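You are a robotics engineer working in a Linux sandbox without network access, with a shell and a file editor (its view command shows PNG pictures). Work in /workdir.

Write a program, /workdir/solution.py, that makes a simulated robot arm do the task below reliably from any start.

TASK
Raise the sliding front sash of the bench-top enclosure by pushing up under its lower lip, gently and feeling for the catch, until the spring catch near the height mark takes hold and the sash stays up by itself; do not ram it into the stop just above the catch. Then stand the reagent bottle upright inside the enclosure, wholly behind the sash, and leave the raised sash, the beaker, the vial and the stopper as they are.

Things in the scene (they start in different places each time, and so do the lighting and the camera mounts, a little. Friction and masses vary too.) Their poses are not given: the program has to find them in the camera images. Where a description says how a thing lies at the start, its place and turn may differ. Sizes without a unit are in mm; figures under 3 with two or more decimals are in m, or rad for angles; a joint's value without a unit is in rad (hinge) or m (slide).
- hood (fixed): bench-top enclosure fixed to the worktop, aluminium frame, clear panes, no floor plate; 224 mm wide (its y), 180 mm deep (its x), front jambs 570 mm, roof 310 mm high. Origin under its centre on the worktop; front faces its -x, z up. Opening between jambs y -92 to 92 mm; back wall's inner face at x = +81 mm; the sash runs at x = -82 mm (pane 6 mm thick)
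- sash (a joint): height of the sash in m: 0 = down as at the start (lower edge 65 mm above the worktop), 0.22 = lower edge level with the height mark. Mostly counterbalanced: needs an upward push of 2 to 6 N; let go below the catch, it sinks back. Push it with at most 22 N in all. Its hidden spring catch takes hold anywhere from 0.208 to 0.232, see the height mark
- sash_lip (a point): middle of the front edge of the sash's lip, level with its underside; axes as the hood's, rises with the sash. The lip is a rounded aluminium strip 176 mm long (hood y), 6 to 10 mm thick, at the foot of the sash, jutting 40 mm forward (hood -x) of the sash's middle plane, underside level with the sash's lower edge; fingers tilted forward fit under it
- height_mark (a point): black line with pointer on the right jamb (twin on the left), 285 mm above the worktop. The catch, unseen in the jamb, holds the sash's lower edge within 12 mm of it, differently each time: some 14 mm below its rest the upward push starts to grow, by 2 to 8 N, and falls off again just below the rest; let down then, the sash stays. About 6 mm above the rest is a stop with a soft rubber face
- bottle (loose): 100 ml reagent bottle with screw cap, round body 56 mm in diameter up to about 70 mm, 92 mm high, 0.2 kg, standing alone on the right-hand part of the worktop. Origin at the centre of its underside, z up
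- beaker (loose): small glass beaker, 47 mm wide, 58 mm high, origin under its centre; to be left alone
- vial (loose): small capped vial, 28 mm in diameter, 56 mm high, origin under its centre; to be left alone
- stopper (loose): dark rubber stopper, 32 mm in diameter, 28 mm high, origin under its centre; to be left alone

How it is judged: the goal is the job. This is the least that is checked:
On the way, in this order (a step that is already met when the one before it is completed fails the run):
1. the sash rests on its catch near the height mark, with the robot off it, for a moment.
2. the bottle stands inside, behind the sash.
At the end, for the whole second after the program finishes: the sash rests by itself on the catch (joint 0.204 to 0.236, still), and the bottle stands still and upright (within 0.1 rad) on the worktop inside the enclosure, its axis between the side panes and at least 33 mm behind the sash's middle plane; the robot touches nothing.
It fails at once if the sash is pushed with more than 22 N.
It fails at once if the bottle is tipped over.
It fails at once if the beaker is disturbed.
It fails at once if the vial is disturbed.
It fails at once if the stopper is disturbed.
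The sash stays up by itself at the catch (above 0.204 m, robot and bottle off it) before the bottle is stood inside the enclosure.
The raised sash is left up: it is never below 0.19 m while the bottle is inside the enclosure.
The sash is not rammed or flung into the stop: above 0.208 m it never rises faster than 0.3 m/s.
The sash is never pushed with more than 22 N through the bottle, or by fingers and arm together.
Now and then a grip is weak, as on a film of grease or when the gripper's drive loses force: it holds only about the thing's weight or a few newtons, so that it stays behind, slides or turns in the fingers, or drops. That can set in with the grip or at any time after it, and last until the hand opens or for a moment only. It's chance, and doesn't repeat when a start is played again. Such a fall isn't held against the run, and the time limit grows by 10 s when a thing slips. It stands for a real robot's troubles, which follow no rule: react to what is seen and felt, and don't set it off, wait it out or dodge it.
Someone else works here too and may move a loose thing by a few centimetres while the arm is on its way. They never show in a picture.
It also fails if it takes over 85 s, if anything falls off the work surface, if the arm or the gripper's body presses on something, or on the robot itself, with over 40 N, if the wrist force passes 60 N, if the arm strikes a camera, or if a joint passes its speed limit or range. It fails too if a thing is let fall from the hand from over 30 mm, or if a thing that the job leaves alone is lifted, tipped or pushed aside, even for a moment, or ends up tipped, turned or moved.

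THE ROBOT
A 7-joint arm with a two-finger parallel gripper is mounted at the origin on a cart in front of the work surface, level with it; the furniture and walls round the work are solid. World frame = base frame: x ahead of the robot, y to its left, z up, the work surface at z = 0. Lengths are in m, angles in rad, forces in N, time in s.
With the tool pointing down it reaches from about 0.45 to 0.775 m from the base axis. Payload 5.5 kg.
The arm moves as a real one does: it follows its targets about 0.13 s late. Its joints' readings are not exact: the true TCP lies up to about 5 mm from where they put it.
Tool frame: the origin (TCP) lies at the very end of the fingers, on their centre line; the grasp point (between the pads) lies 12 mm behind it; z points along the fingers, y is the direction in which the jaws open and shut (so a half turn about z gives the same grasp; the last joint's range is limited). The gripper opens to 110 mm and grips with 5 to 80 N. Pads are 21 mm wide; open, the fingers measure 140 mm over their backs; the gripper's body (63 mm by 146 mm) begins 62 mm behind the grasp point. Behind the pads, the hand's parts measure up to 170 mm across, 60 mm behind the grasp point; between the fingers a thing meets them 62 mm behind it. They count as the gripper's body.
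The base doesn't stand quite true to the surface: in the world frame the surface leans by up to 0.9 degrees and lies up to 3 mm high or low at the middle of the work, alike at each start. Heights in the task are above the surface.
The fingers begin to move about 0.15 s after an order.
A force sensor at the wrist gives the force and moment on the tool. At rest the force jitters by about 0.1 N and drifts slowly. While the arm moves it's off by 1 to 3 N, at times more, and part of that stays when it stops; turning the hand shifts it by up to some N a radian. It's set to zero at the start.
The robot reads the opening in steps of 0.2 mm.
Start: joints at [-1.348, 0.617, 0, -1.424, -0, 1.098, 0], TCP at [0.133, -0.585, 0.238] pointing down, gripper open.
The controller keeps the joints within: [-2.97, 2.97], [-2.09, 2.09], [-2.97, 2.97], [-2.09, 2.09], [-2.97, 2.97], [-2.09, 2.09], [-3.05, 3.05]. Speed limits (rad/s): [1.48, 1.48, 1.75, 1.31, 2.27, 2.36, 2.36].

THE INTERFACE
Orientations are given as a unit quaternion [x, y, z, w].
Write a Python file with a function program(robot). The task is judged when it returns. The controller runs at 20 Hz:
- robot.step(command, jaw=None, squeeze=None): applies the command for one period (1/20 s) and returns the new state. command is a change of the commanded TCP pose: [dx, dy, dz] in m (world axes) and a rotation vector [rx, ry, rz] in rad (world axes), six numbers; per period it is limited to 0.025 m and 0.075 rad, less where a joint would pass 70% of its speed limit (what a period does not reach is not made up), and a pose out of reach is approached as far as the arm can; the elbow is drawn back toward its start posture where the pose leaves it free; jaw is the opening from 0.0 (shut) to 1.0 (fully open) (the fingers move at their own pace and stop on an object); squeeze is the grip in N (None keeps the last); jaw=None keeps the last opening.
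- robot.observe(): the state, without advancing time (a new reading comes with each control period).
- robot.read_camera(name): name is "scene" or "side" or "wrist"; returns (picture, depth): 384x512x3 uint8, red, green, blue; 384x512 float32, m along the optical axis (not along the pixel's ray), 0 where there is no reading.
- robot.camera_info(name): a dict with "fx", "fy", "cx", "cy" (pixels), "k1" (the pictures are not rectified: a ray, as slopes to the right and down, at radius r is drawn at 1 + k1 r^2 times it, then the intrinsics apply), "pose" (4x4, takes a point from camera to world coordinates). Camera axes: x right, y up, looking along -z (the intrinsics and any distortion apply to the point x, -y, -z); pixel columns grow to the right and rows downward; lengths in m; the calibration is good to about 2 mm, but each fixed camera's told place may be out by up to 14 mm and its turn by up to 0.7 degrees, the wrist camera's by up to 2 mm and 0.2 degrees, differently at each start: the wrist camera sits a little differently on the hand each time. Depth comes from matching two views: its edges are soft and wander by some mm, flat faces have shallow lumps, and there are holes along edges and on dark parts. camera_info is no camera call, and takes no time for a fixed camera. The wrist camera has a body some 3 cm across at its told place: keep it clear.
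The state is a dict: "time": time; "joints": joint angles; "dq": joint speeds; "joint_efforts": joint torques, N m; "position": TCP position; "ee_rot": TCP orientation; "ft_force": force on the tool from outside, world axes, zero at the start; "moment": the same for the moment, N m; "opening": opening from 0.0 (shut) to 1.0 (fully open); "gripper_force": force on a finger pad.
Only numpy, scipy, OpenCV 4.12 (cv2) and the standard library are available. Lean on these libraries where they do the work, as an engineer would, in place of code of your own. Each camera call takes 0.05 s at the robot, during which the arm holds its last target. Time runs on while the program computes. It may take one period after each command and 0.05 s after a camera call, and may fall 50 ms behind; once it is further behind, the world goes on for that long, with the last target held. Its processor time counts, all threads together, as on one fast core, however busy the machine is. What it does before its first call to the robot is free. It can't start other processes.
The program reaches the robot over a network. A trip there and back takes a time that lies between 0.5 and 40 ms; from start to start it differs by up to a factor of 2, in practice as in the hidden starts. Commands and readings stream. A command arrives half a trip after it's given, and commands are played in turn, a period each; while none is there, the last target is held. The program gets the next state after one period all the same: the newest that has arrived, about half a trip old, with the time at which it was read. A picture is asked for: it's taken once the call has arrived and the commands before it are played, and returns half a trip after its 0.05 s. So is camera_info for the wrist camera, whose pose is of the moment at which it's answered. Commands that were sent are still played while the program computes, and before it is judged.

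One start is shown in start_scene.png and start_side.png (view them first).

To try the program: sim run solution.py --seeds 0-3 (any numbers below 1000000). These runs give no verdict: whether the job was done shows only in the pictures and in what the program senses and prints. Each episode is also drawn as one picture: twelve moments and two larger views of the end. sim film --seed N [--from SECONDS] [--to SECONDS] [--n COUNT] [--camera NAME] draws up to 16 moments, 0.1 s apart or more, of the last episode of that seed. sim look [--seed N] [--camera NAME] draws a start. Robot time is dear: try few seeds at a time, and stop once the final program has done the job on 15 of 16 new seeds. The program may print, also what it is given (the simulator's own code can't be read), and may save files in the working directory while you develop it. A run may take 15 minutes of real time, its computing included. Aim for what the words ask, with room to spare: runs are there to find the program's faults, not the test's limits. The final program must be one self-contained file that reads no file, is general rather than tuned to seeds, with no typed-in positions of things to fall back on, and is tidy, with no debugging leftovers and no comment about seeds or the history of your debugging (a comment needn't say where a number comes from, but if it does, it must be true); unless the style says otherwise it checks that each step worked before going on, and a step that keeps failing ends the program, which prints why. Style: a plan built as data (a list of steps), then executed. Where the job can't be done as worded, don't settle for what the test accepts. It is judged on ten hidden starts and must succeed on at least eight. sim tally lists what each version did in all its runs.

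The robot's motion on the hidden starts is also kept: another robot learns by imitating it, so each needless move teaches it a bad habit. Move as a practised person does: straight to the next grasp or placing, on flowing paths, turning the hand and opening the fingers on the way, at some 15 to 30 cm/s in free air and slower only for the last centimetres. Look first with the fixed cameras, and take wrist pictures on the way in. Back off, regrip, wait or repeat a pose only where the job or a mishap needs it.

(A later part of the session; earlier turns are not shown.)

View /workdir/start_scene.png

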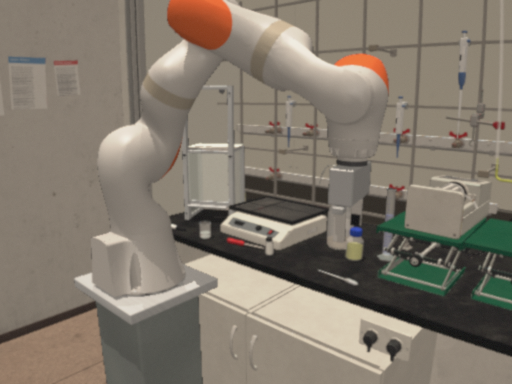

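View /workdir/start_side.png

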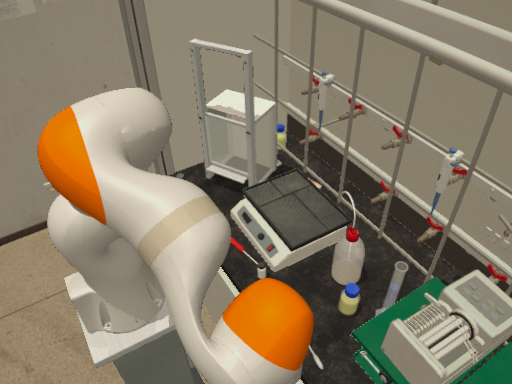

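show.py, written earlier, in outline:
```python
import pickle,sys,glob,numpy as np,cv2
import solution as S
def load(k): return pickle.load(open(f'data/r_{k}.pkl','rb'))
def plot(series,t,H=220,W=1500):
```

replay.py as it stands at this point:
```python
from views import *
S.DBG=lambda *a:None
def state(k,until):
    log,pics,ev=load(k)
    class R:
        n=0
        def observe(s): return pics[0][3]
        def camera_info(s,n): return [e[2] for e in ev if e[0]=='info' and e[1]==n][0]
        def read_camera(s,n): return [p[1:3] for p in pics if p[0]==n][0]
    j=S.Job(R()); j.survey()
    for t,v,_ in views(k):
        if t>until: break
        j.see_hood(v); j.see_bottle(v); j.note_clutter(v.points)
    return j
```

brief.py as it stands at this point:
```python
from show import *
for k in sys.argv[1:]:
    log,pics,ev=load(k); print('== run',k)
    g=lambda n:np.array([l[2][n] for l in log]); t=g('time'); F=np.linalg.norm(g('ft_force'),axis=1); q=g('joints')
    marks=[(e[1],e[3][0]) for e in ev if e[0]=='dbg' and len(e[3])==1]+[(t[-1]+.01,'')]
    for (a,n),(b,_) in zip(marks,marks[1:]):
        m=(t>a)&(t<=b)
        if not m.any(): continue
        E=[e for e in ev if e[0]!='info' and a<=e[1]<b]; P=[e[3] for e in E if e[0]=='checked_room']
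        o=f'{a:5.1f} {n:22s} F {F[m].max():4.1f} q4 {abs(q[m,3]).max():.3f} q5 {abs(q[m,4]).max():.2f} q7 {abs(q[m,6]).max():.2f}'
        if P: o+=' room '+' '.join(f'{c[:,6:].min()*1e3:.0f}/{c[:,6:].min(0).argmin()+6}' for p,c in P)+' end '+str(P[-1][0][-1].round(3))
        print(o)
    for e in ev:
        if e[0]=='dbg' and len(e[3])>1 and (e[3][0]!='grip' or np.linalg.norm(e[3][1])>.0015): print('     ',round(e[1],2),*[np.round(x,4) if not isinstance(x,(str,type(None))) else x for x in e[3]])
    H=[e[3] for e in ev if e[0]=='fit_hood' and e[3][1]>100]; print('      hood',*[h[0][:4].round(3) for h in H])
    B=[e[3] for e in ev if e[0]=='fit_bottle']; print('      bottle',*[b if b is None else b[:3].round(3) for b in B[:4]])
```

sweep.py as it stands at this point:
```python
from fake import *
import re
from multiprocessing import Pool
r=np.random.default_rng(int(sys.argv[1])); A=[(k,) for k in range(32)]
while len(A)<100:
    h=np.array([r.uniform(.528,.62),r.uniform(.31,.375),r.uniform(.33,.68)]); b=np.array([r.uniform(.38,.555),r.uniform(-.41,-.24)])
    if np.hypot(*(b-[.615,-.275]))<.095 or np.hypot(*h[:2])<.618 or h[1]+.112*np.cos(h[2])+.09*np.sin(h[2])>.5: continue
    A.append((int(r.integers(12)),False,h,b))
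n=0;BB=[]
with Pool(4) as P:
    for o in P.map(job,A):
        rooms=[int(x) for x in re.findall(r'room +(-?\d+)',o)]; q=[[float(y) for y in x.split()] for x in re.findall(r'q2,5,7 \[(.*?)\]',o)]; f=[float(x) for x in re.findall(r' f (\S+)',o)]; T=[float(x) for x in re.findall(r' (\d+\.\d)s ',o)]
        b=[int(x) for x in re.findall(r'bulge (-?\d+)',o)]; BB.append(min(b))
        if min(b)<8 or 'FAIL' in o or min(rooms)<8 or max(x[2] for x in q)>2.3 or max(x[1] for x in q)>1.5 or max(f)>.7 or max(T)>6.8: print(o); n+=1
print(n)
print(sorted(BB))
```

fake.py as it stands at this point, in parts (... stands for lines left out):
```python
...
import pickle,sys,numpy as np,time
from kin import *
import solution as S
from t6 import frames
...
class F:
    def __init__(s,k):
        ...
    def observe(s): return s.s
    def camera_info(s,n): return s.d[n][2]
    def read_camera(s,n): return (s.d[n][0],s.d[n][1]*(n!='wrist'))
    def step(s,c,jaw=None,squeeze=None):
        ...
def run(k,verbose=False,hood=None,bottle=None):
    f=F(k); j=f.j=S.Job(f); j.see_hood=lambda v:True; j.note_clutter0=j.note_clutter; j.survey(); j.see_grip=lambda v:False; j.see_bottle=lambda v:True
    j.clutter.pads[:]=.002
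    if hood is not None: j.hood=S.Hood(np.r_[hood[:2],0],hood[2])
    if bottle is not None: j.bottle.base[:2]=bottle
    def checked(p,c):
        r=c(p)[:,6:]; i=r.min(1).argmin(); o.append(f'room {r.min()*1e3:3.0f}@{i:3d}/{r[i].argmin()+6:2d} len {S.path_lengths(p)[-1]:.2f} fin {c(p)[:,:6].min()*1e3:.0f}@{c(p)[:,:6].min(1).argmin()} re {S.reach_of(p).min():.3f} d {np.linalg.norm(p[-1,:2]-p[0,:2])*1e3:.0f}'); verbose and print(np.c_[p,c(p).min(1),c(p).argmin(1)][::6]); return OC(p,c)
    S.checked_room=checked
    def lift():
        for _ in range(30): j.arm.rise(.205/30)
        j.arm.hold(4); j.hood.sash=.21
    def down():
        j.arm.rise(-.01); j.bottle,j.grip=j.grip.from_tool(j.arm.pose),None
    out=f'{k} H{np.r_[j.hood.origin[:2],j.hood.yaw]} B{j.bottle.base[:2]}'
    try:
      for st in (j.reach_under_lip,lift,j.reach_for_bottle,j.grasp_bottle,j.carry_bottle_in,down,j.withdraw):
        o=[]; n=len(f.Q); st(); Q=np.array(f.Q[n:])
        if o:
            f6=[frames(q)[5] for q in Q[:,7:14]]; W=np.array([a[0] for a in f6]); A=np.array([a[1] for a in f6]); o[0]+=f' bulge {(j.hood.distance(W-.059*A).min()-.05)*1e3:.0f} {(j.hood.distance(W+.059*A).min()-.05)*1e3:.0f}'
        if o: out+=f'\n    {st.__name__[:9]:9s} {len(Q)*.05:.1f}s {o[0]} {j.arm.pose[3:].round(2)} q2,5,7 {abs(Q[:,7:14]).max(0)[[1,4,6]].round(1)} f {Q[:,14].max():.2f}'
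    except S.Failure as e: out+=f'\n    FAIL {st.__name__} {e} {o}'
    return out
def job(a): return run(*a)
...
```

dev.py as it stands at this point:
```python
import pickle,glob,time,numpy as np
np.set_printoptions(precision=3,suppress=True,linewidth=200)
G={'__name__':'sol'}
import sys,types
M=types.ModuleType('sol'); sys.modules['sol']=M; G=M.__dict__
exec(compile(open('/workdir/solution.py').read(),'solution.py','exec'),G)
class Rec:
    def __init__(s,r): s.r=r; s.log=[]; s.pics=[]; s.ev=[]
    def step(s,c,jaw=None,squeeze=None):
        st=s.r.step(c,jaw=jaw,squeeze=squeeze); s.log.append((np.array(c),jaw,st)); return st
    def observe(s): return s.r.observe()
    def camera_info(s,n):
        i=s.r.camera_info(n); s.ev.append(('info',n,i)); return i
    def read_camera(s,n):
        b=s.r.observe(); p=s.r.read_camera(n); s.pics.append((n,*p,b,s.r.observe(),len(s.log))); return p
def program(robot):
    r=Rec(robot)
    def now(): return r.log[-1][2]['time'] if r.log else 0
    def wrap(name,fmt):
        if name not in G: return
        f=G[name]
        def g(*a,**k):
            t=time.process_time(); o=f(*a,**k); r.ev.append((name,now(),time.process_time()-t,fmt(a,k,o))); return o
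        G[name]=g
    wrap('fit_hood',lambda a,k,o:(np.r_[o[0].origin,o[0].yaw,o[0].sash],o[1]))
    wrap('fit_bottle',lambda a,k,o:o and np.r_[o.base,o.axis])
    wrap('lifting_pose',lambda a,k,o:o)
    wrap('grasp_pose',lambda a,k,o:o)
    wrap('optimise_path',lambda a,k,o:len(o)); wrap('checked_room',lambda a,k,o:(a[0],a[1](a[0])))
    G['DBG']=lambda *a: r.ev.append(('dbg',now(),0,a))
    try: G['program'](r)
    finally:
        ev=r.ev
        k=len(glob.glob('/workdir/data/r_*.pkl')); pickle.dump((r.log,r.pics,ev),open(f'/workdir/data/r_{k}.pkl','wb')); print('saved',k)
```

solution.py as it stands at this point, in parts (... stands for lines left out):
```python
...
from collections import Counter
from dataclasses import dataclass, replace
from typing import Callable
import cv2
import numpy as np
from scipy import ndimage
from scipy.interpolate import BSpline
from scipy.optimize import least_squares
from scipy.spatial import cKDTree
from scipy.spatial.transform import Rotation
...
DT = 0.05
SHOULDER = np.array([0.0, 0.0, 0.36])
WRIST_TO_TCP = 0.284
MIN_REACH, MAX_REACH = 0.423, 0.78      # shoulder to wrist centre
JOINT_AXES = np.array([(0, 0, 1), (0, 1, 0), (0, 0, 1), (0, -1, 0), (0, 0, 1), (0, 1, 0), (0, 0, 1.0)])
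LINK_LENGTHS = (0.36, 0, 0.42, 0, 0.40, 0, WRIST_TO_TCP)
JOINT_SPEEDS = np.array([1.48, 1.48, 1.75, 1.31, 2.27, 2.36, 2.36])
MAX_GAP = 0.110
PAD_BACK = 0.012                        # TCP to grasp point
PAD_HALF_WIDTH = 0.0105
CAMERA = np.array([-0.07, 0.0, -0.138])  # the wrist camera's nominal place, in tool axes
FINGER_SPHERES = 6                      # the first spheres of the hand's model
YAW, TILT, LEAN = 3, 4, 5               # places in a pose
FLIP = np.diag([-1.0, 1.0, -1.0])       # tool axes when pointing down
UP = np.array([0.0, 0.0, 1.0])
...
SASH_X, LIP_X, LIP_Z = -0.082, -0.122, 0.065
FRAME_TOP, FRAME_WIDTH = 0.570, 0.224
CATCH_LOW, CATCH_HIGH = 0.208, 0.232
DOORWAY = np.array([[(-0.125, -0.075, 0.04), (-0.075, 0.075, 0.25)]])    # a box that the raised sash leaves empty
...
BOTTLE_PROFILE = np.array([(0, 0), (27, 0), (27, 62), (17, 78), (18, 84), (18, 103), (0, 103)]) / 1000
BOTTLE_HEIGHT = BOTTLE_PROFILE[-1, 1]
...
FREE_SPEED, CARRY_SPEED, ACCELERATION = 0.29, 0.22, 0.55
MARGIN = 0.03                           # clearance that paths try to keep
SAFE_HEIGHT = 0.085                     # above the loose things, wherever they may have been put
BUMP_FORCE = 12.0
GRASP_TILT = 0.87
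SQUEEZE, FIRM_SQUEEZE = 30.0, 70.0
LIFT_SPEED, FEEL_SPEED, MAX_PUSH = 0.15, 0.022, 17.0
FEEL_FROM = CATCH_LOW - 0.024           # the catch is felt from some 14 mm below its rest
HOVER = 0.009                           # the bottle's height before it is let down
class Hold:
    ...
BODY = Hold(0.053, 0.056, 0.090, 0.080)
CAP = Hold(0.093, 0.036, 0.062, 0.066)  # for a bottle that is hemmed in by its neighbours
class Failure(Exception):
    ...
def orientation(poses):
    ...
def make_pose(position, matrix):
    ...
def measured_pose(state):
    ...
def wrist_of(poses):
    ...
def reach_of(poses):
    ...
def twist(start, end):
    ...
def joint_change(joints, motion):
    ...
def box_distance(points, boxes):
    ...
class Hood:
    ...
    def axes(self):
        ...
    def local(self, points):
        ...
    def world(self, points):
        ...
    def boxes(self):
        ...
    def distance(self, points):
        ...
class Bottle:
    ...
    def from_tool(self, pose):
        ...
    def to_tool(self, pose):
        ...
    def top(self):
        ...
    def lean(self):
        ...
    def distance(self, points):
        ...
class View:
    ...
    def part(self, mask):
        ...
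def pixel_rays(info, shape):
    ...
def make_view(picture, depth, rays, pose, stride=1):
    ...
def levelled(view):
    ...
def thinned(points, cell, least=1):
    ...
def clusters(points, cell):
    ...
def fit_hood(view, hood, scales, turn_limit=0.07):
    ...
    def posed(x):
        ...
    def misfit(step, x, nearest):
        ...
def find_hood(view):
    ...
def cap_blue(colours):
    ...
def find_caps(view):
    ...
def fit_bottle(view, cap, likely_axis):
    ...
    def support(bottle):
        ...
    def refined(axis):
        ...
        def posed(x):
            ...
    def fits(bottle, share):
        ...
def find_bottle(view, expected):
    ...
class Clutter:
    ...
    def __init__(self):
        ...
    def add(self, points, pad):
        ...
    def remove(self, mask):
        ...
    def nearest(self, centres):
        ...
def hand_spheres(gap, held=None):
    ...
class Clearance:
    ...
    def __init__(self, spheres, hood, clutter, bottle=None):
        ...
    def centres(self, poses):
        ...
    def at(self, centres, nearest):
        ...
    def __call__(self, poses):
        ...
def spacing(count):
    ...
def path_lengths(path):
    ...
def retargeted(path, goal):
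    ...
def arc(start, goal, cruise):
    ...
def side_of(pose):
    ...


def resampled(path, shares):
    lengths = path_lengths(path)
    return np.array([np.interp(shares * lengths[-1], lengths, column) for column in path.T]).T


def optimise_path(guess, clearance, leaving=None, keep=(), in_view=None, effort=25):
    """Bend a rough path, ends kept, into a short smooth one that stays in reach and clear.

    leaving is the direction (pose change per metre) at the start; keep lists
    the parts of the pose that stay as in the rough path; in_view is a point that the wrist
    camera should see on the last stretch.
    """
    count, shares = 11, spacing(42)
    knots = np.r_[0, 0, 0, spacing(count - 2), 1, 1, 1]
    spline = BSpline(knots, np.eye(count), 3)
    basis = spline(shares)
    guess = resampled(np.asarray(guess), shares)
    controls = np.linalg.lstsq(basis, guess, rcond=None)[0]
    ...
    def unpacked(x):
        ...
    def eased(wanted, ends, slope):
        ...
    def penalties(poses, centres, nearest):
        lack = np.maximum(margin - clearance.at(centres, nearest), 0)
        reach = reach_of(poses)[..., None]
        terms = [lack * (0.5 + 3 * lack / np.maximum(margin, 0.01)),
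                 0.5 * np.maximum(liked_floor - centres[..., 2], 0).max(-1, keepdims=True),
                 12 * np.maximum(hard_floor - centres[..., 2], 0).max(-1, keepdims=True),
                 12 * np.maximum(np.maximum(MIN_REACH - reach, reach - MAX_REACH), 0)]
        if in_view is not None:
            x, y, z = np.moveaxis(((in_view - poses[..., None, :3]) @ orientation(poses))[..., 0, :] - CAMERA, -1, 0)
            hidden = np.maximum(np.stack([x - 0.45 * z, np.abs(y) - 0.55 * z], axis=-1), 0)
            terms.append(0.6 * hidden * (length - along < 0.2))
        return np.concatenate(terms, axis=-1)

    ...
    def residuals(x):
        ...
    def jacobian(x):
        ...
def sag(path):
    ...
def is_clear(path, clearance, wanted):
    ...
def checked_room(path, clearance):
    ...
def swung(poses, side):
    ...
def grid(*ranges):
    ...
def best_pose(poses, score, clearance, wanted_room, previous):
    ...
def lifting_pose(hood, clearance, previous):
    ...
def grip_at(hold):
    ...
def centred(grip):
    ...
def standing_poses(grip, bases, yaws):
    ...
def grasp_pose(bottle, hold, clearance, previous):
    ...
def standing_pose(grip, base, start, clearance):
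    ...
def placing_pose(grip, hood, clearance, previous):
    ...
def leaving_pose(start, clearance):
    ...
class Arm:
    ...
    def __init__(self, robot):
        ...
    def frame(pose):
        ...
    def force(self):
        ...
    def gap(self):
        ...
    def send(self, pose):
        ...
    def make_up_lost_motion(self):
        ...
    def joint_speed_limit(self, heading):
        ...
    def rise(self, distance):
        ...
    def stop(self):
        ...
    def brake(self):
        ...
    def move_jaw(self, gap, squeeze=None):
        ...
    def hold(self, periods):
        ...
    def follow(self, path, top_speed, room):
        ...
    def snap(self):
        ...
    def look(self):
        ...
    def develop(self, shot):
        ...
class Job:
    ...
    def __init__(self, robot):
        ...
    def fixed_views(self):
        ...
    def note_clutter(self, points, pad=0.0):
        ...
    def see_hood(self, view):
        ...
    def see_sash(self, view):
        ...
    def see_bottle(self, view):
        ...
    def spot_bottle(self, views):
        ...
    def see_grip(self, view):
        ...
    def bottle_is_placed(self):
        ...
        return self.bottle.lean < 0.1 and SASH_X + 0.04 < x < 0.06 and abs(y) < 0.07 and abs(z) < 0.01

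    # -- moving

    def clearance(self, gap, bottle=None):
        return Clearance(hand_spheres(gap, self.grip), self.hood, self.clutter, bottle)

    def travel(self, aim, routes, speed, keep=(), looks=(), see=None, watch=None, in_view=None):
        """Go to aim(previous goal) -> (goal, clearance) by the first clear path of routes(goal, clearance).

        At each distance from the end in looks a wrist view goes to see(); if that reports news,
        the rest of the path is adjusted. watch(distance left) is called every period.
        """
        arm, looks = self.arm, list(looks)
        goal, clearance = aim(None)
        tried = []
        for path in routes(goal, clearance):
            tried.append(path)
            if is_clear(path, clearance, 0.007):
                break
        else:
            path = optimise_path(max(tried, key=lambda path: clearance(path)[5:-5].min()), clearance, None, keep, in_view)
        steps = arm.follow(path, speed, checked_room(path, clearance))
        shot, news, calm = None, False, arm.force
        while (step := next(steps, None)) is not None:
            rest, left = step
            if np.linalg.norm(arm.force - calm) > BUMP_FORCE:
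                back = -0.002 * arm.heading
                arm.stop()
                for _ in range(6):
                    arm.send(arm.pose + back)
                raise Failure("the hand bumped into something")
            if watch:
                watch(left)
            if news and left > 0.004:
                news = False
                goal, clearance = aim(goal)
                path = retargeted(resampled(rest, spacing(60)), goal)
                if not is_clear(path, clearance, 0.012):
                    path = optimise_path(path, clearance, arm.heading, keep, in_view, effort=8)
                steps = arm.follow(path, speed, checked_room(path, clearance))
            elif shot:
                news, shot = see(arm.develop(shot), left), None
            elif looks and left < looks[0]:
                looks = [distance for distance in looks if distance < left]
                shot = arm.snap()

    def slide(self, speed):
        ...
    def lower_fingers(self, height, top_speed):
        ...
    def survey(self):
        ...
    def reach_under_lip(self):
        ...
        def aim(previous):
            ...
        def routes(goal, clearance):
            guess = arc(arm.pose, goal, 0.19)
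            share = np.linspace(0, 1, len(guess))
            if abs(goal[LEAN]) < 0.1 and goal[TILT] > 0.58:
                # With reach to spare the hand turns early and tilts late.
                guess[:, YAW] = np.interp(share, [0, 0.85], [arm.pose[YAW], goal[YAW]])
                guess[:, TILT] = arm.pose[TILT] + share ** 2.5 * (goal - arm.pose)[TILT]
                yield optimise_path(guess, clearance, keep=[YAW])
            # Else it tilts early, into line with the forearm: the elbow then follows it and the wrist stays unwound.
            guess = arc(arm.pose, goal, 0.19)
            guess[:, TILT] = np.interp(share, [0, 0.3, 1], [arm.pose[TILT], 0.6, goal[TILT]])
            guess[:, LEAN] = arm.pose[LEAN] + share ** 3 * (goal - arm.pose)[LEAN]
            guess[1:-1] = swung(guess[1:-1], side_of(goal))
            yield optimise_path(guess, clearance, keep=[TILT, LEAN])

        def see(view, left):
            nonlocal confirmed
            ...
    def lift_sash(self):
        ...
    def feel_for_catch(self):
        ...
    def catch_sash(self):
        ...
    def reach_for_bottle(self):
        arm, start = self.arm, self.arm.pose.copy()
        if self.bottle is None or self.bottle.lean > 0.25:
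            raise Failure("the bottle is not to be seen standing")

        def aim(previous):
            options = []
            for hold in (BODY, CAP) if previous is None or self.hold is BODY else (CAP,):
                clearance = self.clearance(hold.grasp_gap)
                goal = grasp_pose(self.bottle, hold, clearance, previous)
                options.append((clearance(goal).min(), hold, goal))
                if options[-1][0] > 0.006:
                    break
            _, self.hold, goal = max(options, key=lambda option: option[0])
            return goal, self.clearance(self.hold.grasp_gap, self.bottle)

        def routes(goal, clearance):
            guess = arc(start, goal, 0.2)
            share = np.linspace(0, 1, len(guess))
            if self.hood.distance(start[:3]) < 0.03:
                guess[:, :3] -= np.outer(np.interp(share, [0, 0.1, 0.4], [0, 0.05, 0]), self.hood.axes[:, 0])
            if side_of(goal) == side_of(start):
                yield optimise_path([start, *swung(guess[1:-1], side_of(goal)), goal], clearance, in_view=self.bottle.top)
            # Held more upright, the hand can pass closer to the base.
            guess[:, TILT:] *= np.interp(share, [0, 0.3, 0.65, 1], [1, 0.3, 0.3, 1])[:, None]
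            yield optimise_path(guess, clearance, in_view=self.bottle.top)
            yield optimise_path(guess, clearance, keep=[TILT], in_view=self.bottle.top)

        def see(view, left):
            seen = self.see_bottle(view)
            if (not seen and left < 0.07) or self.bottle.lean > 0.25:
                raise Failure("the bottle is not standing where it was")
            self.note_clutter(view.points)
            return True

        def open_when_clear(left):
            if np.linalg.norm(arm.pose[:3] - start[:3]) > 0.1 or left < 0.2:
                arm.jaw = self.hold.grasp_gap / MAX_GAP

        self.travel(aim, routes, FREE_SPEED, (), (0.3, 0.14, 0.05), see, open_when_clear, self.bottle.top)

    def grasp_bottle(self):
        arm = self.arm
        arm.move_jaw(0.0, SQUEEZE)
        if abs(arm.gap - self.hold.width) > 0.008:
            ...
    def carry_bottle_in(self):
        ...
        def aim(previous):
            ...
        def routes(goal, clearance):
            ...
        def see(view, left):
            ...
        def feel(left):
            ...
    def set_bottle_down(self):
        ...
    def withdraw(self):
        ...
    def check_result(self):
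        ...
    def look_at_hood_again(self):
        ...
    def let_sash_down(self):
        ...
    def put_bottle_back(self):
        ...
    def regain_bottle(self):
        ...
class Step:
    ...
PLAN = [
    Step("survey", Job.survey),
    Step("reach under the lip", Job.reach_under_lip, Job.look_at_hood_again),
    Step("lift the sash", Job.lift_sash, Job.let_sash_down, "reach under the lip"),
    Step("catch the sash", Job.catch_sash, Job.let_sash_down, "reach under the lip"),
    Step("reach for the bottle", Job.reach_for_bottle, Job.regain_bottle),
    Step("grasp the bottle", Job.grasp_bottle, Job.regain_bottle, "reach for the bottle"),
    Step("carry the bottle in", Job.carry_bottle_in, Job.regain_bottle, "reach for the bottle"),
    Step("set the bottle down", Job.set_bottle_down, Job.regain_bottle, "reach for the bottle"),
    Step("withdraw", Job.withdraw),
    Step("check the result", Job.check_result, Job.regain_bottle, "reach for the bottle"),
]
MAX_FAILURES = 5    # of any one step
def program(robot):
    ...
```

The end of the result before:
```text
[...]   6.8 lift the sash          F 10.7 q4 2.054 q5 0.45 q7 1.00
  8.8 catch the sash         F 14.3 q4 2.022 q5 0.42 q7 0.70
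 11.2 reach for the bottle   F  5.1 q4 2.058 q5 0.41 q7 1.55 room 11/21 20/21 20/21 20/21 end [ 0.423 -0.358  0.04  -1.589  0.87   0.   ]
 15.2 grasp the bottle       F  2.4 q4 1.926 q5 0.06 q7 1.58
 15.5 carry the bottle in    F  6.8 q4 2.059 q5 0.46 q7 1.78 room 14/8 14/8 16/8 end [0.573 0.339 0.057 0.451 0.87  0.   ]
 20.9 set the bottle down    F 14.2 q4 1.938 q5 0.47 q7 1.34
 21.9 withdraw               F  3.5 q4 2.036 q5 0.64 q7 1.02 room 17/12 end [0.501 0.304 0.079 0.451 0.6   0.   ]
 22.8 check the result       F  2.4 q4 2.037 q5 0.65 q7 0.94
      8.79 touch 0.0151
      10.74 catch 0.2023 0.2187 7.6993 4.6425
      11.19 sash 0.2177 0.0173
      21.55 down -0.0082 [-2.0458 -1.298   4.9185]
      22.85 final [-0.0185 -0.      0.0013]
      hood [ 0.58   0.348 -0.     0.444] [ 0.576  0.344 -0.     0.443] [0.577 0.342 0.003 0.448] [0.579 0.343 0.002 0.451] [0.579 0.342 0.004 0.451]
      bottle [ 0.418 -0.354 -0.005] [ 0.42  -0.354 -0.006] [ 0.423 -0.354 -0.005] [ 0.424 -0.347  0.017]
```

```bash
cd /workdir && python3 -c "
from show import *
for k in (32,34):
  log,_,_=load(k)
  for c,j,s in log[::8]:
    if s['time']<7 or 13<s['time']<23: print(round(s['time'],2),np.round(s['joints'],2),S.measured_pose(s).round(2))
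  print()"; cat kin.py
```

```text
0.51 [-1.35  0.62 -0.   -1.42 -0.    1.1   0.  ] [ 0.13 -0.59  0.24 -1.35  0.    0.  ]
0.91 [-1.31  0.57  0.01 -1.52 -0.01  1.    0.04] [ 0.16 -0.57  0.24 -1.34  0.06  0.  ]
1.31 [-1.13  0.45  0.01 -1.75 -0.06  0.73  0.22] [ 0.23 -0.52  0.23 -1.3   0.22  0.  ]
1.71 [-0.83  0.37 -0.1  -1.94 -0.25  0.48  0.58] [ 0.3  -0.46  0.22 -1.28  0.4   0.01]
2.11 [-0.5   0.37 -0.28 -2.02 -0.47  0.37  0.95] [ 0.35 -0.42  0.22 -1.28  0.5   0.01]
2.51 [-0.18  0.41 -0.46 -2.05 -0.64  0.35  1.28] [ 0.39 -0.37  0.21 -1.27  0.58  0.02]
2.91 [ 0.14  0.46 -0.56 -2.06 -0.73  0.4   1.55] [ 0.44 -0.3   0.21 -1.23  0.63  0.04]
3.38 [ 0.39  0.5  -0.54 -2.06 -0.75  0.52  1.73] [ 0.47 -0.19  0.19 -1.13  0.64  0.08]
3.77 [ 0.63  0.56 -0.49 -2.06 -0.79  0.62  1.89] [ 0.48 -0.07  0.17 -0.95  0.67  0.15]
4.17 [ 0.85  0.64 -0.42 -2.04 -0.82  0.7   2.  ] [ 0.46  0.04  0.14 -0.71  0.7   0.26]
4.63 [ 1.09  0.77 -0.36 -2.05 -0.93  0.7   2.11] [ 0.43  0.14  0.1  -0.32  0.72  0.39]
5.03 [ 1.26  0.88 -0.37 -2.05 -1.09  0.65  2.2 ] [0.41 0.2  0.07 0.01 0.73 0.49]
5.5 [ 1.38  0.99 -0.42 -2.02 -1.31  0.56  2.26] [0.42 0.27 0.04 0.36 0.72 0.57]
5.9 [ 1.41  1.03 -0.47 -1.98 -1.51  0.47  2.36] [0.44 0.31 0.03 0.52 0.72 0.56]
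6.3 [ 1.41  1.01 -0.47 -1.98 -1.53  0.48  2.34] [0.44 0.31 0.04 0.54 0.72 0.56]
6.7 [ 1.4   0.92 -0.46 -2.01 -1.47  0.5   2.23] [0.44 0.31 0.07 0.54 0.72 0.56]
13.03 [ 0.71  0.74 -0.72 -2.06 -1.01  0.46  2.08] [ 0.51 -0.14  0.17 -0.87  0.85  0.22]
13.43 [ 0.54  0.86 -0.78 -2.05 -0.98  0.34  2.19] [ 0.47 -0.24  0.14 -1.18  0.86  0.12]
13.97 [ 0.35  1.07 -0.79 -1.98 -0.9   0.24  2.31] [ 0.43 -0.34  0.08 -1.49  0.86  0.04]
14.37 [ 0.26  1.16 -0.77 -1.9  -0.84  0.24  2.34] [ 0.42 -0.37  0.04 -1.6   0.87  0.01]
14.77 [ 0.25  1.17 -0.77 -1.89 -0.82  0.24  2.33] [ 0.42 -0.38  0.04 -1.62  0.87  0.  ]
15.41 [ 0.26  1.09 -0.78 -1.92 -0.81  0.27  2.26] [ 0.42 -0.37  0.07 -1.61  0.87 -0.  ]
15.81 [ 0.37  0.93 -0.79 -1.99 -0.84  0.34  2.19] [ 0.44 -0.33  0.13 -1.53  0.87 -0.  ]
16.21 [ 0.54  0.8  -0.8  -2.04 -0.86  0.41  2.17] [ 0.46 -0.25  0.16 -1.4   0.87 -0.  ]
16.61 [ 0.71  0.73 -0.77 -2.06 -0.87  0.49  2.17] [ 0.49 -0.17  0.18 -1.27  0.87 -0.  ]
17.01 [ 0.86  0.69 -0.72 -2.06 -0.87  0.57  2.19] [ 0.5  -0.08  0.19 -1.15  0.87 -0.  ]
17.41 [ 1.01  0.68 -0.67 -2.06 -0.86  0.64  2.24] [ 0.49  0.    0.18 -1.03  0.87  0.  ]
17.87 [ 1.15  0.69 -0.61 -2.06 -0.87  0.67  2.31] [ 0.47  0.09  0.17 -0.89  0.87 -0.  ]
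18.27 [ 1.29  0.74 -0.57 -2.06 -0.96  0.62  2.38] [ 0.46  0.17  0.15 -0.68  0.87 -0.  ]
18.67 [ 1.4   0.9  -0.69 -2.06 -1.26  0.35  2.59] [ 0.48  0.23  0.11 -0.4   0.87 -0.01]
19.07 [ 1.4   0.99 -0.73 -2.06 -1.75  0.24  3.02] [ 0.5   0.24  0.08 -0.26  0.87  0.01]
19.53 [ 0.99  0.87 -0.29 -2.06 -2.13  0.56  3.04] [ 0.51  0.25  0.07 -0.1   0.87  0.01]
19.93 [ 0.7   0.86 -0.05 -2.06 -2.54  0.66  3.02] [0.54 0.28 0.06 0.16 0.87 0.  ]
20.39 [ 0.49  0.87  0.08 -2.03 -2.88  0.64  2.98] [0.55 0.31 0.06 0.4  0.87 0.  ]
20.79 [ 0.27  0.91  0.3  -2.   -2.95  0.63  2.77] [0.56 0.32 0.06 0.51 0.87 0.  ]
21.19 [ 0.22  0.94  0.36 -2.   -2.93  0.65  2.7 ] [0.56 0.32 0.05 0.51 0.87 0.  ]
21.59 [ 0.17  0.97  0.42 -1.99 -2.9   0.67  2.62] [0.56 0.32 0.05 0.51 0.87 0.  ]
21.99 [ 0.15  0.98  0.45 -2.   -2.87  0.68  2.59] [0.56 0.32 0.05 0.5  0.87 0.  ]
22.39 [ 0.15  0.94  0.44 -2.01 -2.83  0.63  2.57] [0.55 0.32 0.05 0.51 0.83 0.  ]
22.79 [ 0.22  0.77  0.37 -2.05 -2.56  0.37  2.42] [0.52 0.3  0.07 0.51 0.65 0.01]

0.43 [-1.35  0.62  0.   -1.42 -0.    1.1   0.  ] [ 0.13 -0.59  0.24 -1.35  0.    0.  ]
0.83 [-1.31  0.57  0.01 -1.51 -0.01  1.01  0.01] [ 0.16 -0.57  0.23 -1.31  0.06  0.  ]
1.23 [-1.16  0.47  0.05 -1.73 -0.05  0.72  0.09] [ 0.24 -0.52  0.22 -1.17  0.22  0.  ]
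1.63 [-0.9   0.4   0.   -1.94 -0.17  0.39  0.29] [ 0.34 -0.46  0.21 -1.04  0.43  0.01]
2.03 [-0.57  0.39 -0.19 -2.02 -0.31  0.22  0.54] [ 0.4  -0.41  0.21 -0.98  0.54  0.01]
2.43 [-0.24  0.42 -0.41 -2.05 -0.38  0.15  0.73] [ 0.44 -0.36  0.21 -0.94  0.6   0.02]
2.83 [ 0.08  0.47 -0.6  -2.06 -0.39  0.15  0.88] [ 0.48 -0.31  0.21 -0.89  0.63  0.04]
3.29 [ 0.4   0.52 -0.72 -2.05 -0.39  0.22  1.01] [ 0.52 -0.21  0.2  -0.79  0.63  0.07]
3.69 [ 0.72  0.57 -0.82 -2.05 -0.41  0.28  1.16] [ 0.53 -0.11  0.2  -0.67  0.65  0.12]
4.09 [ 1.03  0.66 -0.88 -2.06 -0.42  0.34  1.3 ] [ 0.52  0.    0.19 -0.51  0.67  0.19]
4.49 [ 1.27  0.79 -0.86 -2.05 -0.42  0.38  1.43] [ 0.49  0.11  0.15 -0.31  0.69  0.29]
4.96 [ 1.5   0.99 -0.82 -2.06 -0.43  0.32  1.57] [ 0.45  0.19  0.09 -0.04  0.71  0.4 ]
5.42 [ 1.67  1.17 -0.84 -2.01 -0.48  0.2   1.6 ] [0.43 0.27 0.04 0.31 0.72 0.5 ]
5.83 [ 1.71  1.25 -0.87 -1.99 -0.52  0.09  1.55] [0.44 0.3  0.03 0.51 0.7  0.55]
6.22 [ 1.72  1.26 -0.88 -1.98 -0.53  0.07  1.54] [0.44 0.31 0.03 0.56 0.7  0.56]
6.62 [ 1.72  1.2  -0.89 -2.   -0.53  0.09  1.5 ] [0.44 0.31 0.05 0.56 0.7  0.56]
13.38 [ 0.52  1.08 -0.92 -1.91 -0.2   0.29  1.58] [ 0.49 -0.29  0.1  -1.33  0.83  0.1 ]
13.85 [ 0.39  1.22 -0.9  -1.85 -0.16  0.22  1.68] [ 0.47 -0.35  0.06 -1.51  0.86  0.02]
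14.25 [ 0.35  1.27 -0.89 -1.82 -0.16  0.21  1.72] [ 0.46 -0.37  0.04 -1.56  0.87  0.  ]
14.82 [ 0.35  1.26 -0.89 -1.82 -0.18  0.21  1.73] [ 0.46 -0.37  0.04 -1.56  0.87  0.  ]
15.29 [ 0.41  1.13 -0.93 -1.88 -0.23  0.26  1.69] [ 0.46 -0.35  0.1  -1.54  0.87  0.  ]
15.69 [ 0.6   0.99 -0.99 -1.98 -0.27  0.33  1.7 ] [ 0.46 -0.28  0.15 -1.48  0.87 -0.  ]
16.09 [ 0.83  0.92 -1.02 -2.04 -0.3   0.42  1.76] [ 0.46 -0.2   0.17 -1.41  0.87 -0.  ]
16.49 [ 1.02  0.88 -1.01 -2.05 -0.32  0.52  1.84] [ 0.47 -0.11  0.18 -1.32  0.87 -0.  ]
16.89 [ 1.19  0.86 -0.97 -2.04 -0.34  0.61  1.92] [ 0.47 -0.02  0.18 -1.22  0.87 -0.  ]
17.35 [ 1.35  0.86 -0.92 -2.04 -0.4   0.6   1.98] [ 0.46  0.07  0.17 -1.02  0.87  0.  ]
17.75 [ 1.49  0.89 -0.88 -2.05 -0.49  0.51  2.04] [ 0.45  0.15  0.15 -0.77  0.87 -0.  ]
18.15 [ 1.56  1.02 -0.9  -2.06 -0.59  0.24  2.06] [ 0.47  0.21  0.11 -0.48  0.87 -0.  ]
18.55 [ 1.59  1.25 -1.02 -2.06 -0.61 -0.16  2.02] [ 0.51  0.24  0.07 -0.19  0.87 -0.  ]
19.02 [ 1.56  1.4  -1.11 -2.06 -0.51 -0.52  1.81] [ 0.54  0.27  0.06  0.1   0.87 -0.  ]
19.48 [ 1.46  1.44 -1.13 -2.03 -0.48 -0.81  1.59] [0.55 0.3  0.06 0.38 0.87 0.  ]
19.88 [ 1.37  1.4  -1.09 -1.99 -0.51 -0.93  1.41] [0.56 0.32 0.06 0.54 0.87 0.  ]
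20.28 [ 1.3   1.31 -1.   -1.98 -0.49 -0.89  1.27] [0.56 0.33 0.05 0.56 0.87 0.  ]
20.68 [ 1.23  1.23 -0.89 -1.97 -0.47 -0.84  1.12] [ 0.56  0.33  0.05  0.56  0.87 -0.  ]
21.08 [ 1.16  1.16 -0.8  -1.97 -0.44 -0.8   1.  ] [ 0.56  0.33  0.05  0.56  0.87 -0.  ]
21.48 [ 1.13  1.07 -0.76 -2.   -0.56 -0.72  1.01] [ 0.55  0.32  0.05  0.56  0.79 -0.  ]
21.88 [ 1.02  0.89 -0.63 -2.04 -0.82 -0.51  1.07] [ 0.51  0.29  0.05  0.56  0.62 -0.  ]

import numpy as np
from scipy.spatial.transform import Rotation as Ro
Q0=np.array([-1.348,0.617,0,-1.424,0,1.098,0])
AX=np.array([[0,0,1],[0,1,0],[0,0,1],[0,-1,0],[0,0,1],[0,1,0],[0,0,1.]])
LN=[.36,0,.42,0,.4,0,.284]
LIM=np.array([2.97,2.09,2.97,2.09,2.97,2.09,3.05]); VM=np.array([1.48,1.48,1.75,1.31,2.27,2.36,2.36])
def fk(q):
    R=np.eye(3);p=np.zeros(3);P=[];Z=[]
    for a,l,t in zip(AX,LN,q):
        P.append(p);Z.append(R@a);R=R@Ro.from_rotvec(a*t).as_matrix();p=p+R[:,2]*l
    P=np.array(P);Z=np.array(Z)
    return p,R,np.vstack([np.cross(Z,p-P).T,Z.T]),P
def ik(q,p,R,k=.036,W=np.array([0,0,.67,0,1,.8,0.]),cap=.06):
    for i in range(3):
        pp,RR,J,_=fk(q); e=np.r_[p-pp,Ro.from_matrix(R@RR.T).as_rotvec()]
        if i==0 and np.linalg.norm(e)<1e-5: return q
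        Ji=J.T@np.linalg.inv(J@J.T+1e-6*np.eye(6))
        n=k*(np.eye(7)-Ji@J)@(W*(Q0-q))*(i==0); n*=min(1,cap/(np.linalg.norm(n)+1e-12))
        q=np.clip(q+Ji@e+n,-LIM,LIM)
    return q
```

```bash
cd /workdir && cat > t10.py <<'E'
from fake import *
import re
from multiprocessing import Pool
r=np.random.default_rng(5); A=[(k,) for k in range(32)]
while len(A)<120:
    h=np.array([r.uniform(.528,.60),r.uniform(.31,.35),r.uniform(.33,.68)]); b=np.array([r.uniform(.38,.555),r.uniform(-.41,-.24)])
    if np.hypot(*(b-[.615,-.275]))<.095 or np.hypot(*h[:2])<.618: continue
    A.append((int(r.integers(32)),False,h,b))
with Pool(4) as P: O=P.map(job,A)
O2=[o for o in O if 'FAIL' not in o]; print('fail',len(O)-len(O2),[o[o.index('FAIL'):][:90] for o in O if 'FAIL' in o])
Q=np.array([[[float(y) for y in x.split()] for x in re.findall(r'q2,5,7 \[(.*?)\]',o)] for o in O2]); R=np.array([[int(x) for x in re.findall(r'room +(-?\d+)',o)] for o in O2]); T=np.array([[float(x) for x in re.findall(r' (\d+\.\d)s ',o)] for o in O2])
for n,v in(('q5',Q[...,1]),('q7',Q[...,2]),('T',T)): print(n,np.percentile(v,[50,90,97,100],axis=0).T.round(1).tolist())
print('room',np.percentile(R,[50,10,3,0],axis=0).T.round().tolist())
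E
export OMP_NUM_THREADS=1; sed -i 's/    j.clutter.pads\[:\]=.002/    j.clutter.pads[:]=.008/' fake.py; python3 t10.py
python3 - <<'E'
s=open('job.py').read()
a="            yield optimise_path(guess, clearance, keep=[TILT, LEAN])\n\n        def see(view, left):\n            nonlocal confirmed"
assert s.count(a)==1
s=s.replace(a,"            yield optimise_path(guess, clearance, keep=[YAW, TILT, LEAN])\n"+a)
open('job.py','w').write(s)
E
cat base.py job.py > solution.py; python3 t10.py
```

```text
fail 0 []
q5 [[0.3, 0.6, 0.9, 1.6], [0.4, 0.7, 1.0, 1.1], [0.5, 0.7, 1.5, 2.0], [0.6, 0.8, 0.9, 1.0]]
q7 [[1.3, 1.7, 2.1, 2.4], [1.7, 2.0, 2.4, 2.7], [1.8, 2.1, 2.4, 2.6], [1.0, 1.2, 1.3, 1.3]]
T [[5.5, 5.7, 5.8, 5.9], [3.6, 4.7, 4.9, 5.1], [5.1, 6.2, 7.1, 8.2], [0.9, 0.9, 0.9, 0.9]]
room [[20.0, 16.0, 12.0, 8.0], [19.0, 13.0, 11.0, 6.0], [14.0, 10.0, 7.0, -17.0], [17.0, 14.0, 9.0, 7.0]]
fail 0 []
q5 [[0.8, 1.7, 1.9, 2.1], [0.6, 1.2, 1.2, 1.3], [0.5, 0.8, 1.5, 2.0], [0.6, 0.8, 0.9, 1.0]]
q7 [[1.8, 2.5, 2.6, 2.7], [1.7, 2.1, 2.3, 2.6], [1.8, 2.2, 2.3, 2.6], [1.0, 1.3, 1.4, 1.5]]
T [[5.5, 5.9, 6.0, 6.2], [3.6, 4.5, 4.7, 4.9], [5.1, 6.2, 7.1, 8.2], [0.9, 0.9, 0.9, 0.9]]
room [[19.0, 16.0, 12.0, 8.0], [19.0, 13.0, 11.0, 6.0], [14.0, 10.0, 7.0, -17.0], [17.0, 14.0, 9.0, 7.0]]
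```

```bash
cd /workdir && export OMP_NUM_THREADS=1; cp job.py job0.py; for v in "0.15,0.35" "0.25,0.45" "0.0,0.3"; do python3 - "$v" <<'E'
import sys
s=open('job0.py').read()
a="""            guess[1:-1] = swung(guess[1:-1], side_of(goal))
            yield optimise_path(guess, clearance, keep=[YAW, TILT, LEAN])
"""
assert s.count(a)==1
s=s.replace(a,"""            bearing = np.arctan2(guess[:, 1], guess[:, 0])
            swing = guess[:, YAW] - bearing
            guess[:, YAW] = bearing + np.interp(share, [0, 0.3, 0.75, 1], [swing[0], -%s, -%s, swing[-1]])
            yield optimise_path(guess, clearance, keep=[YAW, TILT, LEAN])
"""%tuple(sys.argv[1].split(',')))
open('job.py','w').write(s)
E
cat base.py job.py > solution.py; echo $v; python3 t10.py; done
```

```text
0.15,0.35
fail 0 []
q5 [[0.8, 1.8, 1.9, 2.1], [0.6, 1.2, 1.2, 1.4], [0.5, 0.8, 1.4, 2.0], [0.6, 0.9, 0.9, 1.0]]
q7 [[1.8, 2.4, 2.5, 2.7], [1.7, 2.1, 2.3, 2.6], [1.8, 2.2, 2.4, 2.6], [1.0, 1.3, 1.4, 1.5]]
T [[5.4, 5.7, 5.8, 6.0], [3.6, 4.5, 4.8, 5.0], [5.1, 6.2, 7.1, 8.2], [0.9, 0.9, 0.9, 0.9]]
room [[19.0, 16.0, 12.0, 8.0], [19.0, 13.0, 11.0, 6.0], [14.0, 10.0, 7.0, -17.0], [17.0, 14.0, 9.0, 7.0]]
0.25,0.45
fail 0 []
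q5 [[0.6, 1.7, 1.8, 2.0], [0.5, 1.1, 1.2, 1.3], [0.5, 0.7, 1.4, 2.0], [0.6, 0.8, 0.9, 1.0]]
q7 [[1.6, 2.4, 2.5, 2.6], [1.7, 2.1, 2.3, 2.6], [1.8, 2.2, 2.3, 2.6], [1.0, 1.2, 1.4, 1.5]]
T [[5.4, 5.8, 6.0, 6.1], [3.6, 4.5, 4.9, 5.0], [5.1, 6.2, 7.1, 8.2], [0.9, 0.9, 0.9, 0.9]]
room [[19.0, 15.0, 12.0, 8.0], [19.0, 13.0, 11.0, 6.0], [14.0, 10.0, 7.0, -17.0], [17.0, 14.0, 9.0, 7.0]]
0.0,0.3
fail 0 []
q5 [[0.7, 1.7, 1.9, 2.1], [0.6, 1.2, 1.2, 2.2], [0.5, 0.8, 1.4, 2.6], [0.6, 0.8, 0.9, 2.6]]
q7 [[1.7, 2.4, 2.5, 2.6], [1.7, 2.1, 2.3, 2.6], [1.8, 2.2, 2.3, 2.6], [1.0, 1.2, 1.4, 1.5]]
T [[5.5, 5.7, 5.9, 6.1], [3.6, 4.5, 4.8, 4.9], [5.1, 6.2, 7.1, 8.2], [0.9, 0.9, 0.9, 0.9]]
room [[19.0, 16.0, 12.0, 8.0], [19.0, 13.0, 11.0, 6.0], [14.0, 10.0, 7.0, -17.0], [17.0, 14.0, 9.0, 7.0]]
```

```bash
cd /workdir && export OMP_NUM_THREADS=1; python3 - <<'E'
def sub(s,a,b,n=1):
    assert s.count(a)==n,(s.count(a),a); return s.replace(a,b)
s=open('base.py').read()
s=sub(s,'''def optimise_path(guess, clearance, leaving=None, keep=(), in_view=None, effort=25):''','''def in_view(point):
    """A wish that the wrist camera sees this point on the last stretch."""
    def wish(poses, done, left):
        x, y, z = np.moveaxis(((point - poses[..., None, :3]) @ orientation(poses))[..., 0, :] - CAMERA, -1, 0)
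        return 0.6 * np.maximum(np.stack([x - 0.45 * z, np.abs(y) - 0.55 * z], axis=-1), 0) * (left < 0.2)
    return wish


def straight_out(poses, done, left):
    """A wish that the hand at first points nearly straight out from the base."""
    swing = poses[..., YAW] - np.arctan2(poses[..., 1], poses[..., 0])
    return 0.1 * np.maximum(np.abs(swing[..., None]) - np.interp(done, [0.2, 0.6, 0.8], [0.1, SW, 1.5]), 0)


def optimise_path(guess, clearance, leaving=None, keep=(), wish=None, effort=25):''')
s=sub(s,'''    leaving is the direction (pose change per metre) at the start; keep lists
    the parts of the pose that stay as in the rough path; in_view is a point that the wrist
    camera should see on the last stretch.
''','''    leaving is the direction (pose change per metre) at the start; keep lists the parts of the pose
    that stay as in the rough path; wish(poses, distance done, distance left) gives further penalties.
''')
a=s.index("        if in_view is not None:"); b=s.index("        return np.concatenate(terms")
s=s[:a]+"        if wish:\n            terms.append(wish(poses, along, length - along))\n"+s[b:]
open('base1.py','w').write(s)
s=open('job0.py').read()
s=sub(s,"            yield optimise_path(guess, clearance, keep=[YAW, TILT, LEAN])\n            yield optimise_path(guess, clearance, keep=[TILT, LEAN])\n","            yield optimise_path(guess, clearance, keep=[TILT, LEAN], wish=straight_out)\n")
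s=s.replace("in_view=self.bottle.top","wish=wish").replace("watch=None, in_view=None","watch=None, wish=None").replace("keep, in_view","keep, wish")
s=sub(s,"see, open_when_clear, self.bottle.top)","see, open_when_clear, wish)")
s=sub(s,"""            raise Failure("the bottle is not to be seen standing")
""","""            raise Failure("the bottle is not to be seen standing")
        wish = in_view(self.bottle.top)
""")
open('job.py','w').write(s)
E
for v in 0.3 0.45; do sed "s/SW, 1.5/$v, 1.5/" base1.py > base.py; cat base.py job.py > solution.py; echo $v; python3 t10.py; done
```

```text
0.3
fail 0 []
q5 [[0.3, 0.6, 1.3, 1.7], [0.4, 0.8, 1.1, 1.2], [0.5, 0.7, 1.5, 2.8], [0.6, 0.8, 0.9, 1.0]]
q7 [[1.3, 1.6, 2.3, 2.4], [1.7, 2.1, 2.4, 2.7], [1.8, 2.1, 2.5, 2.7], [1.0, 1.2, 1.3, 1.4]]
T [[5.5, 5.8, 5.9, 6.0], [3.6, 4.7, 4.9, 5.1], [5.1, 6.2, 7.2, 8.2], [0.9, 0.9, 0.9, 0.9]]
room [[20.0, 16.0, 12.0, 8.0], [19.0, 13.0, 11.0, 6.0], [14.0, 10.0, 7.0, -17.0], [17.0, 14.0, 9.0, 7.0]]
0.45
fail 0 []
q5 [[0.3, 0.6, 0.8, 1.7], [0.4, 0.7, 1.0, 1.1], [0.5, 0.7, 1.5, 2.0], [0.6, 0.8, 0.9, 1.0]]
q7 [[1.3, 1.7, 2.0, 2.4], [1.7, 2.0, 2.4, 2.7], [1.8, 2.1, 2.4, 2.7], [1.0, 1.2, 1.3, 1.3]]
T [[5.5, 5.7, 5.8, 5.9], [3.6, 4.7, 4.9, 5.1], [5.1, 6.2, 7.1, 8.2], [0.9, 0.9, 0.9, 0.9]]
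room [[20.0, 16.0, 12.0, 8.0], [19.0, 13.0, 11.0, 6.0], [14.0, 10.0, 7.0, -17.0], [17.0, 14.0, 9.0, 7.0]]
```

```bash
cd /workdir && export OMP_NUM_THREADS=1; cat > t11.py <<'E'
from replay import *
from kin import ik
from fake import F
j=state(32,0)
class Stop(Exception): pass
def travel(aim,routes,*a,**k):
    g,c=aim(None)
    for p in routes(g,c):
        q=np.array(j.arm.state['joints']); 
        for x in S.resampled(p,np.linspace(0,1,100)): q=ik(q,x[:3],S.orientation(x))
        print(S.is_clear(p,c,.007),q.round(2),c(p)[5:-5].min()); print(np.c_[p,p[:,3]-np.arctan2(p[:,1],p[:,0])][::12].round(2))
j.travel=travel; j.reach_under_lip()
E
python3 t11.py; python3 - <<'E'
from show import *
p=[e[3][0] for e in load(32)[2] if e[0]=='checked_room'][0]; print(np.c_[p,p[:,3]-np.arctan2(p[:,1],p[:,0])][::12].round(2))
E
```

```text
True [ 1.79  1.33 -0.9  -1.97 -0.36  0.16  1.51] 0.015212659589069033
[[ 0.13 -0.59  0.24 -1.35  0.   -0.   -0.  ]
 [ 0.2  -0.55  0.23 -1.24  0.13  0.   -0.02]
 [ 0.28 -0.5   0.21 -1.1   0.31  0.   -0.05]
 [ 0.38 -0.43  0.2  -1.    0.52  0.01 -0.16]
 [ 0.46 -0.33  0.2  -0.95  0.63  0.03 -0.33]
 [ 0.51 -0.2   0.2  -0.84  0.64  0.08 -0.46]
 [ 0.51 -0.07  0.19 -0.72  0.68  0.17 -0.6 ]
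 [ 0.48  0.07  0.16 -0.46  0.7   0.29 -0.61]
 [ 0.43  0.17  0.1  -0.15  0.72  0.42 -0.53]
 [ 0.41  0.24  0.05  0.21  0.74  0.54 -0.32]]
[[ 0.13 -0.59  0.24 -1.35  0.   -0.   -0.  ]
 [ 0.19 -0.54  0.23 -1.32  0.13  0.   -0.09]
 [ 0.27 -0.49  0.22 -1.29  0.31  0.   -0.23]
 [ 0.36 -0.41  0.22 -1.28  0.52  0.01 -0.42]
 [ 0.43 -0.31  0.21 -1.24  0.63  0.03 -0.62]
 [ 0.47 -0.19  0.19 -1.13  0.64  0.08 -0.75]
 [ 0.47 -0.06  0.17 -0.92  0.68  0.17 -0.81]
 [ 0.45  0.06  0.14 -0.64  0.7   0.29 -0.77]
 [ 0.42  0.16  0.09 -0.24  0.72  0.42 -0.6 ]
 [ 0.41  0.24  0.05  0.21  0.74  0.54 -0.32]]
```

```bash
cd /workdir && python3 - <<'E'
s=open('dev.py').read()
a="        st=s.r.step(c,jaw=jaw,squeeze=squeeze)"
pre='''        marks=[e for e in s.ev if e[0]=='dbg' and e[3][0]=='carry the bottle in']
'''
A=pre+'''        if marks and jaw>0: s.done=True
        if marks and not getattr(s,'done',False): jaw=.0575/.11
'''
B=pre+'''        if marks and s.log[-1][2]['time']>marks[0][1]+2.5 and not getattr(s,'done',False): s.done=True; jaw=.0553/.11
'''
open('devA.py','w').write(s.replace(a,A+a)); open('devB.py','w').write(s.replace(a,B+a))
E
sim run devA.py --seeds 28; sim run devB.py --seeds 29; python3 brief.py 36 37
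```

```text
seed 28: ran (32.79 s, 1.75 s of it while the program computed)
  peaks (forces smoothed over 0.04 s; joint_speed as a share of its limit): {'wrist_N': 12.06, 'joint_speed': 0.59}
  printed:
    carry the bottle in: the bottle has slipped out of the hand
    carry the bottle in: the bottle has slipped out of the hand
    reach for the bottle: the bottle is not standing where it was
    reach for the bottle: there is no clear path in reach
    reach for the bottle: the bottle is not standing where it was
    reach for the bottle: the bottle is not standing where it was
    reach for the bottle: there is no clear path in reach
    Giving up: 'reach for the bottle' keeps failing.
    saved 36
seed 28 drawn, picture: /workdir/pics/film_71_28.png
1 run
seed 29: ran (21.33 s, 0.68 s of it while the program computed)
  peaks (forces smoothed over 0.04 s; joint_speed as a share of its limit): {'wrist_N': 13.71, 'joint_speed': 0.56}
  printed:
    carry the bottle in: the bottle has slipped out of the hand
    carry the bottle in: the bottle is not to be seen
    carry the bottle in: the bottle is not to be seen
    carry the bottle in: the bottle is not to be seen
    carry the bottle in: the bottle is not to be seen
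    Giving up: 'carry the bottle in' keeps failing.
    saved 37
seed 29 drawn, picture: /workdir/pics/film_72_29.png
1 run
== run 36
  0.0 reach under the lip    F  4.6 q4 2.059 q5 0.58 q7 0.83 room 32/6 32/6 32/7 end [0.516 0.327 0.036 0.357 0.724 0.   ]
  5.3 lift the sash          F  9.7 q4 2.045 q5 0.31 q7 0.77
  7.2 catch the sash         F 12.7 q4 2.027 q5 0.31 q7 0.65
 10.0 reach for the bottle   F  3.9 q4 2.058 q5 0.30 q7 1.39 room 18/10 18/10 19/14 19/14 end [ 0.563 -0.393  0.041  0.182  0.87   0.   ]
 14.7 grasp the bottle       F  1.2 q4 1.601 q5 0.04 q7 1.43
 15.1 carry the bottle in    F  3.7 q4 2.046 q5 0.19 q7 1.52 room 15/11 end [0.615 0.364 0.058 0.357 0.87  0.   ]
 18.3 carry the bottle in*   F  1.5 q4 2.048 q5 0.18 q7 1.43
 18.5 reach for the bottle   F  4.2 q4 2.058 q5 0.39 q7 1.43 room 20/21 20/21 16/11 16/11 end [ 0.561 -0.4    0.042 -0.669  0.87   0.   ]
 21.8 grasp the bottle       F  2.2 q4 1.861 q5 0.25 q7 0.35
 22.1 carry the bottle in    F  5.6 q4 2.057 q5 0.81 q7 0.26 room 15/8 end [0.615 0.364 0.058 0.357 0.87  0.   ]
 25.8 carry the bottle in*   F  2.8 q4 2.057 q5 0.80 q7 0.12
 26.6 reach for the bottle   F  3.0 q4 2.058 q5 0.65 q7 0.90 room 11/17 11/17 11/17 end [ 0.577  0.111  0.113 -0.699  0.87   0.   ]
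 28.9 reach for the bottle*  F  1.1 q4 1.959 q5 0.50 q7 0.91
 29.0 reach for the bottle   F  1.3 q4 1.970 q5 0.47 q7 0.96 room 4/17 end [ 0.586  0.114  0.114 -0.696  0.87   0.   ]
 29.8 reach for the bottle*  F  1.3 q4 1.975 q5 0.43 q7 0.96
 29.8 reach for the bottle   F  0.8 q4 1.985 q5 0.40 q7 0.99 room 11/17 end [ 0.58   0.109  0.114 -0.703  0.87   0.   ]
 30.4 reach for the bottle*  F  0.3 q4 1.988 q5 0.39 q7 0.99
 30.4 reach for the bottle   F  0.9 q4 1.997 q5 0.37 q7 1.01 room 10/17 end [ 0.579  0.111  0.113 -0.698  0.87   0.   ]
 30.9 reach for the bottle*  F  0.9 q4 2.000 q5 0.35 q7 1.01
 31.0 reach for the bottle   F  0.5 q4 2.005 q5 0.33 q7 1.03
      7.19 touch 0.0106
      9.59 catch 0.2135 0.23 7.8526 4.1319
      10.04 sash 0.2296 0.0174
      15.48 grip [0.0057 0.0001 0.0037] [ 0.0294 -0.0172 -0.033 ]
      18.07 FAIL the bottle has slipped out of the hand
      25.67 FAIL the bottle has slipped out of the hand
      28.76 FAIL the bottle is not standing where it was
      29.69 FAIL there is no clear path in reach
      30.35 FAIL the bottle is not standing where it was
      30.9 FAIL the bottle is not standing where it was
      31.0 FAIL there is no clear path in reach
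      hood [0.618 0.369 0.001 0.353] [0.623 0.367 0.003 0.339] [0.621 0.367 0.004 0.357]
      bottle [ 0.559 -0.392 -0.004] [ 0.559 -0.391 -0.004] [ 0.557 -0.391 -0.002] [ 0.556 -0.394 -0.003]
== run 37
  0.0 reach under the lip    F  4.2 q4 2.059 q5 0.46 q7 1.35 room 20/11 20/26 20/26 end [0.453 0.338 0.029 0.447 0.556 0.07 ]
  6.7 lift the sash          F 12.3 q4 2.054 q5 0.51 q7 1.00
  8.7 catch the sash         F 14.1 q4 2.022 q5 0.47 q7 0.75
 11.1 reach for the bottle   F  5.0 q4 2.059 q5 0.44 q7 1.57 room 16/21 33/21 38/21 38/21 end [ 0.421 -0.358  0.08  -1.69   0.87   0.   ]
 15.0 grasp the bottle       F  3.4 q4 1.899 q5 0.03 q7 1.61
 15.4 carry the bottle in    F  6.9 q4 2.060 q5 0.40 q7 1.79 room 14/8 end [0.567 0.337 0.097 0.447 0.87  0.   ]
 18.4 carry the bottle in*   F  1.3 q4 2.059 q5 0.40 q7 1.80
 19.1 carry the bottle in*   F  0.4 q4 2.058 q5 0.40 q7 1.80
 19.4 carry the bottle in*   F  0.4 q4 2.058 q5 0.40 q7 1.80
 19.7 carry the bottle in*   F  0.5 q4 2.058 q5 0.40 q7 1.80
      8.68 touch 0.0152
      10.62 catch 0.2023 0.218 7.6166 5.1176
      11.07 sash 0.2179 0.0182
      18.1 FAIL the bottle has slipped out of the hand
      18.78 FAIL the bottle is not to be seen
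      19.1 FAIL the bottle is not to be seen
      19.43 FAIL the bottle is not to be seen
      19.74 FAIL the bottle is not to be seen
      hood [ 0.58   0.348 -0.     0.444] [0.576 0.345 0.    0.446] [0.577 0.342 0.003 0.447]
      bottle [ 0.42  -0.354 -0.005] [ 0.422 -0.352 -0.005] [ 0.424 -0.347  0.017] [0.482 0.048 0.118]
```

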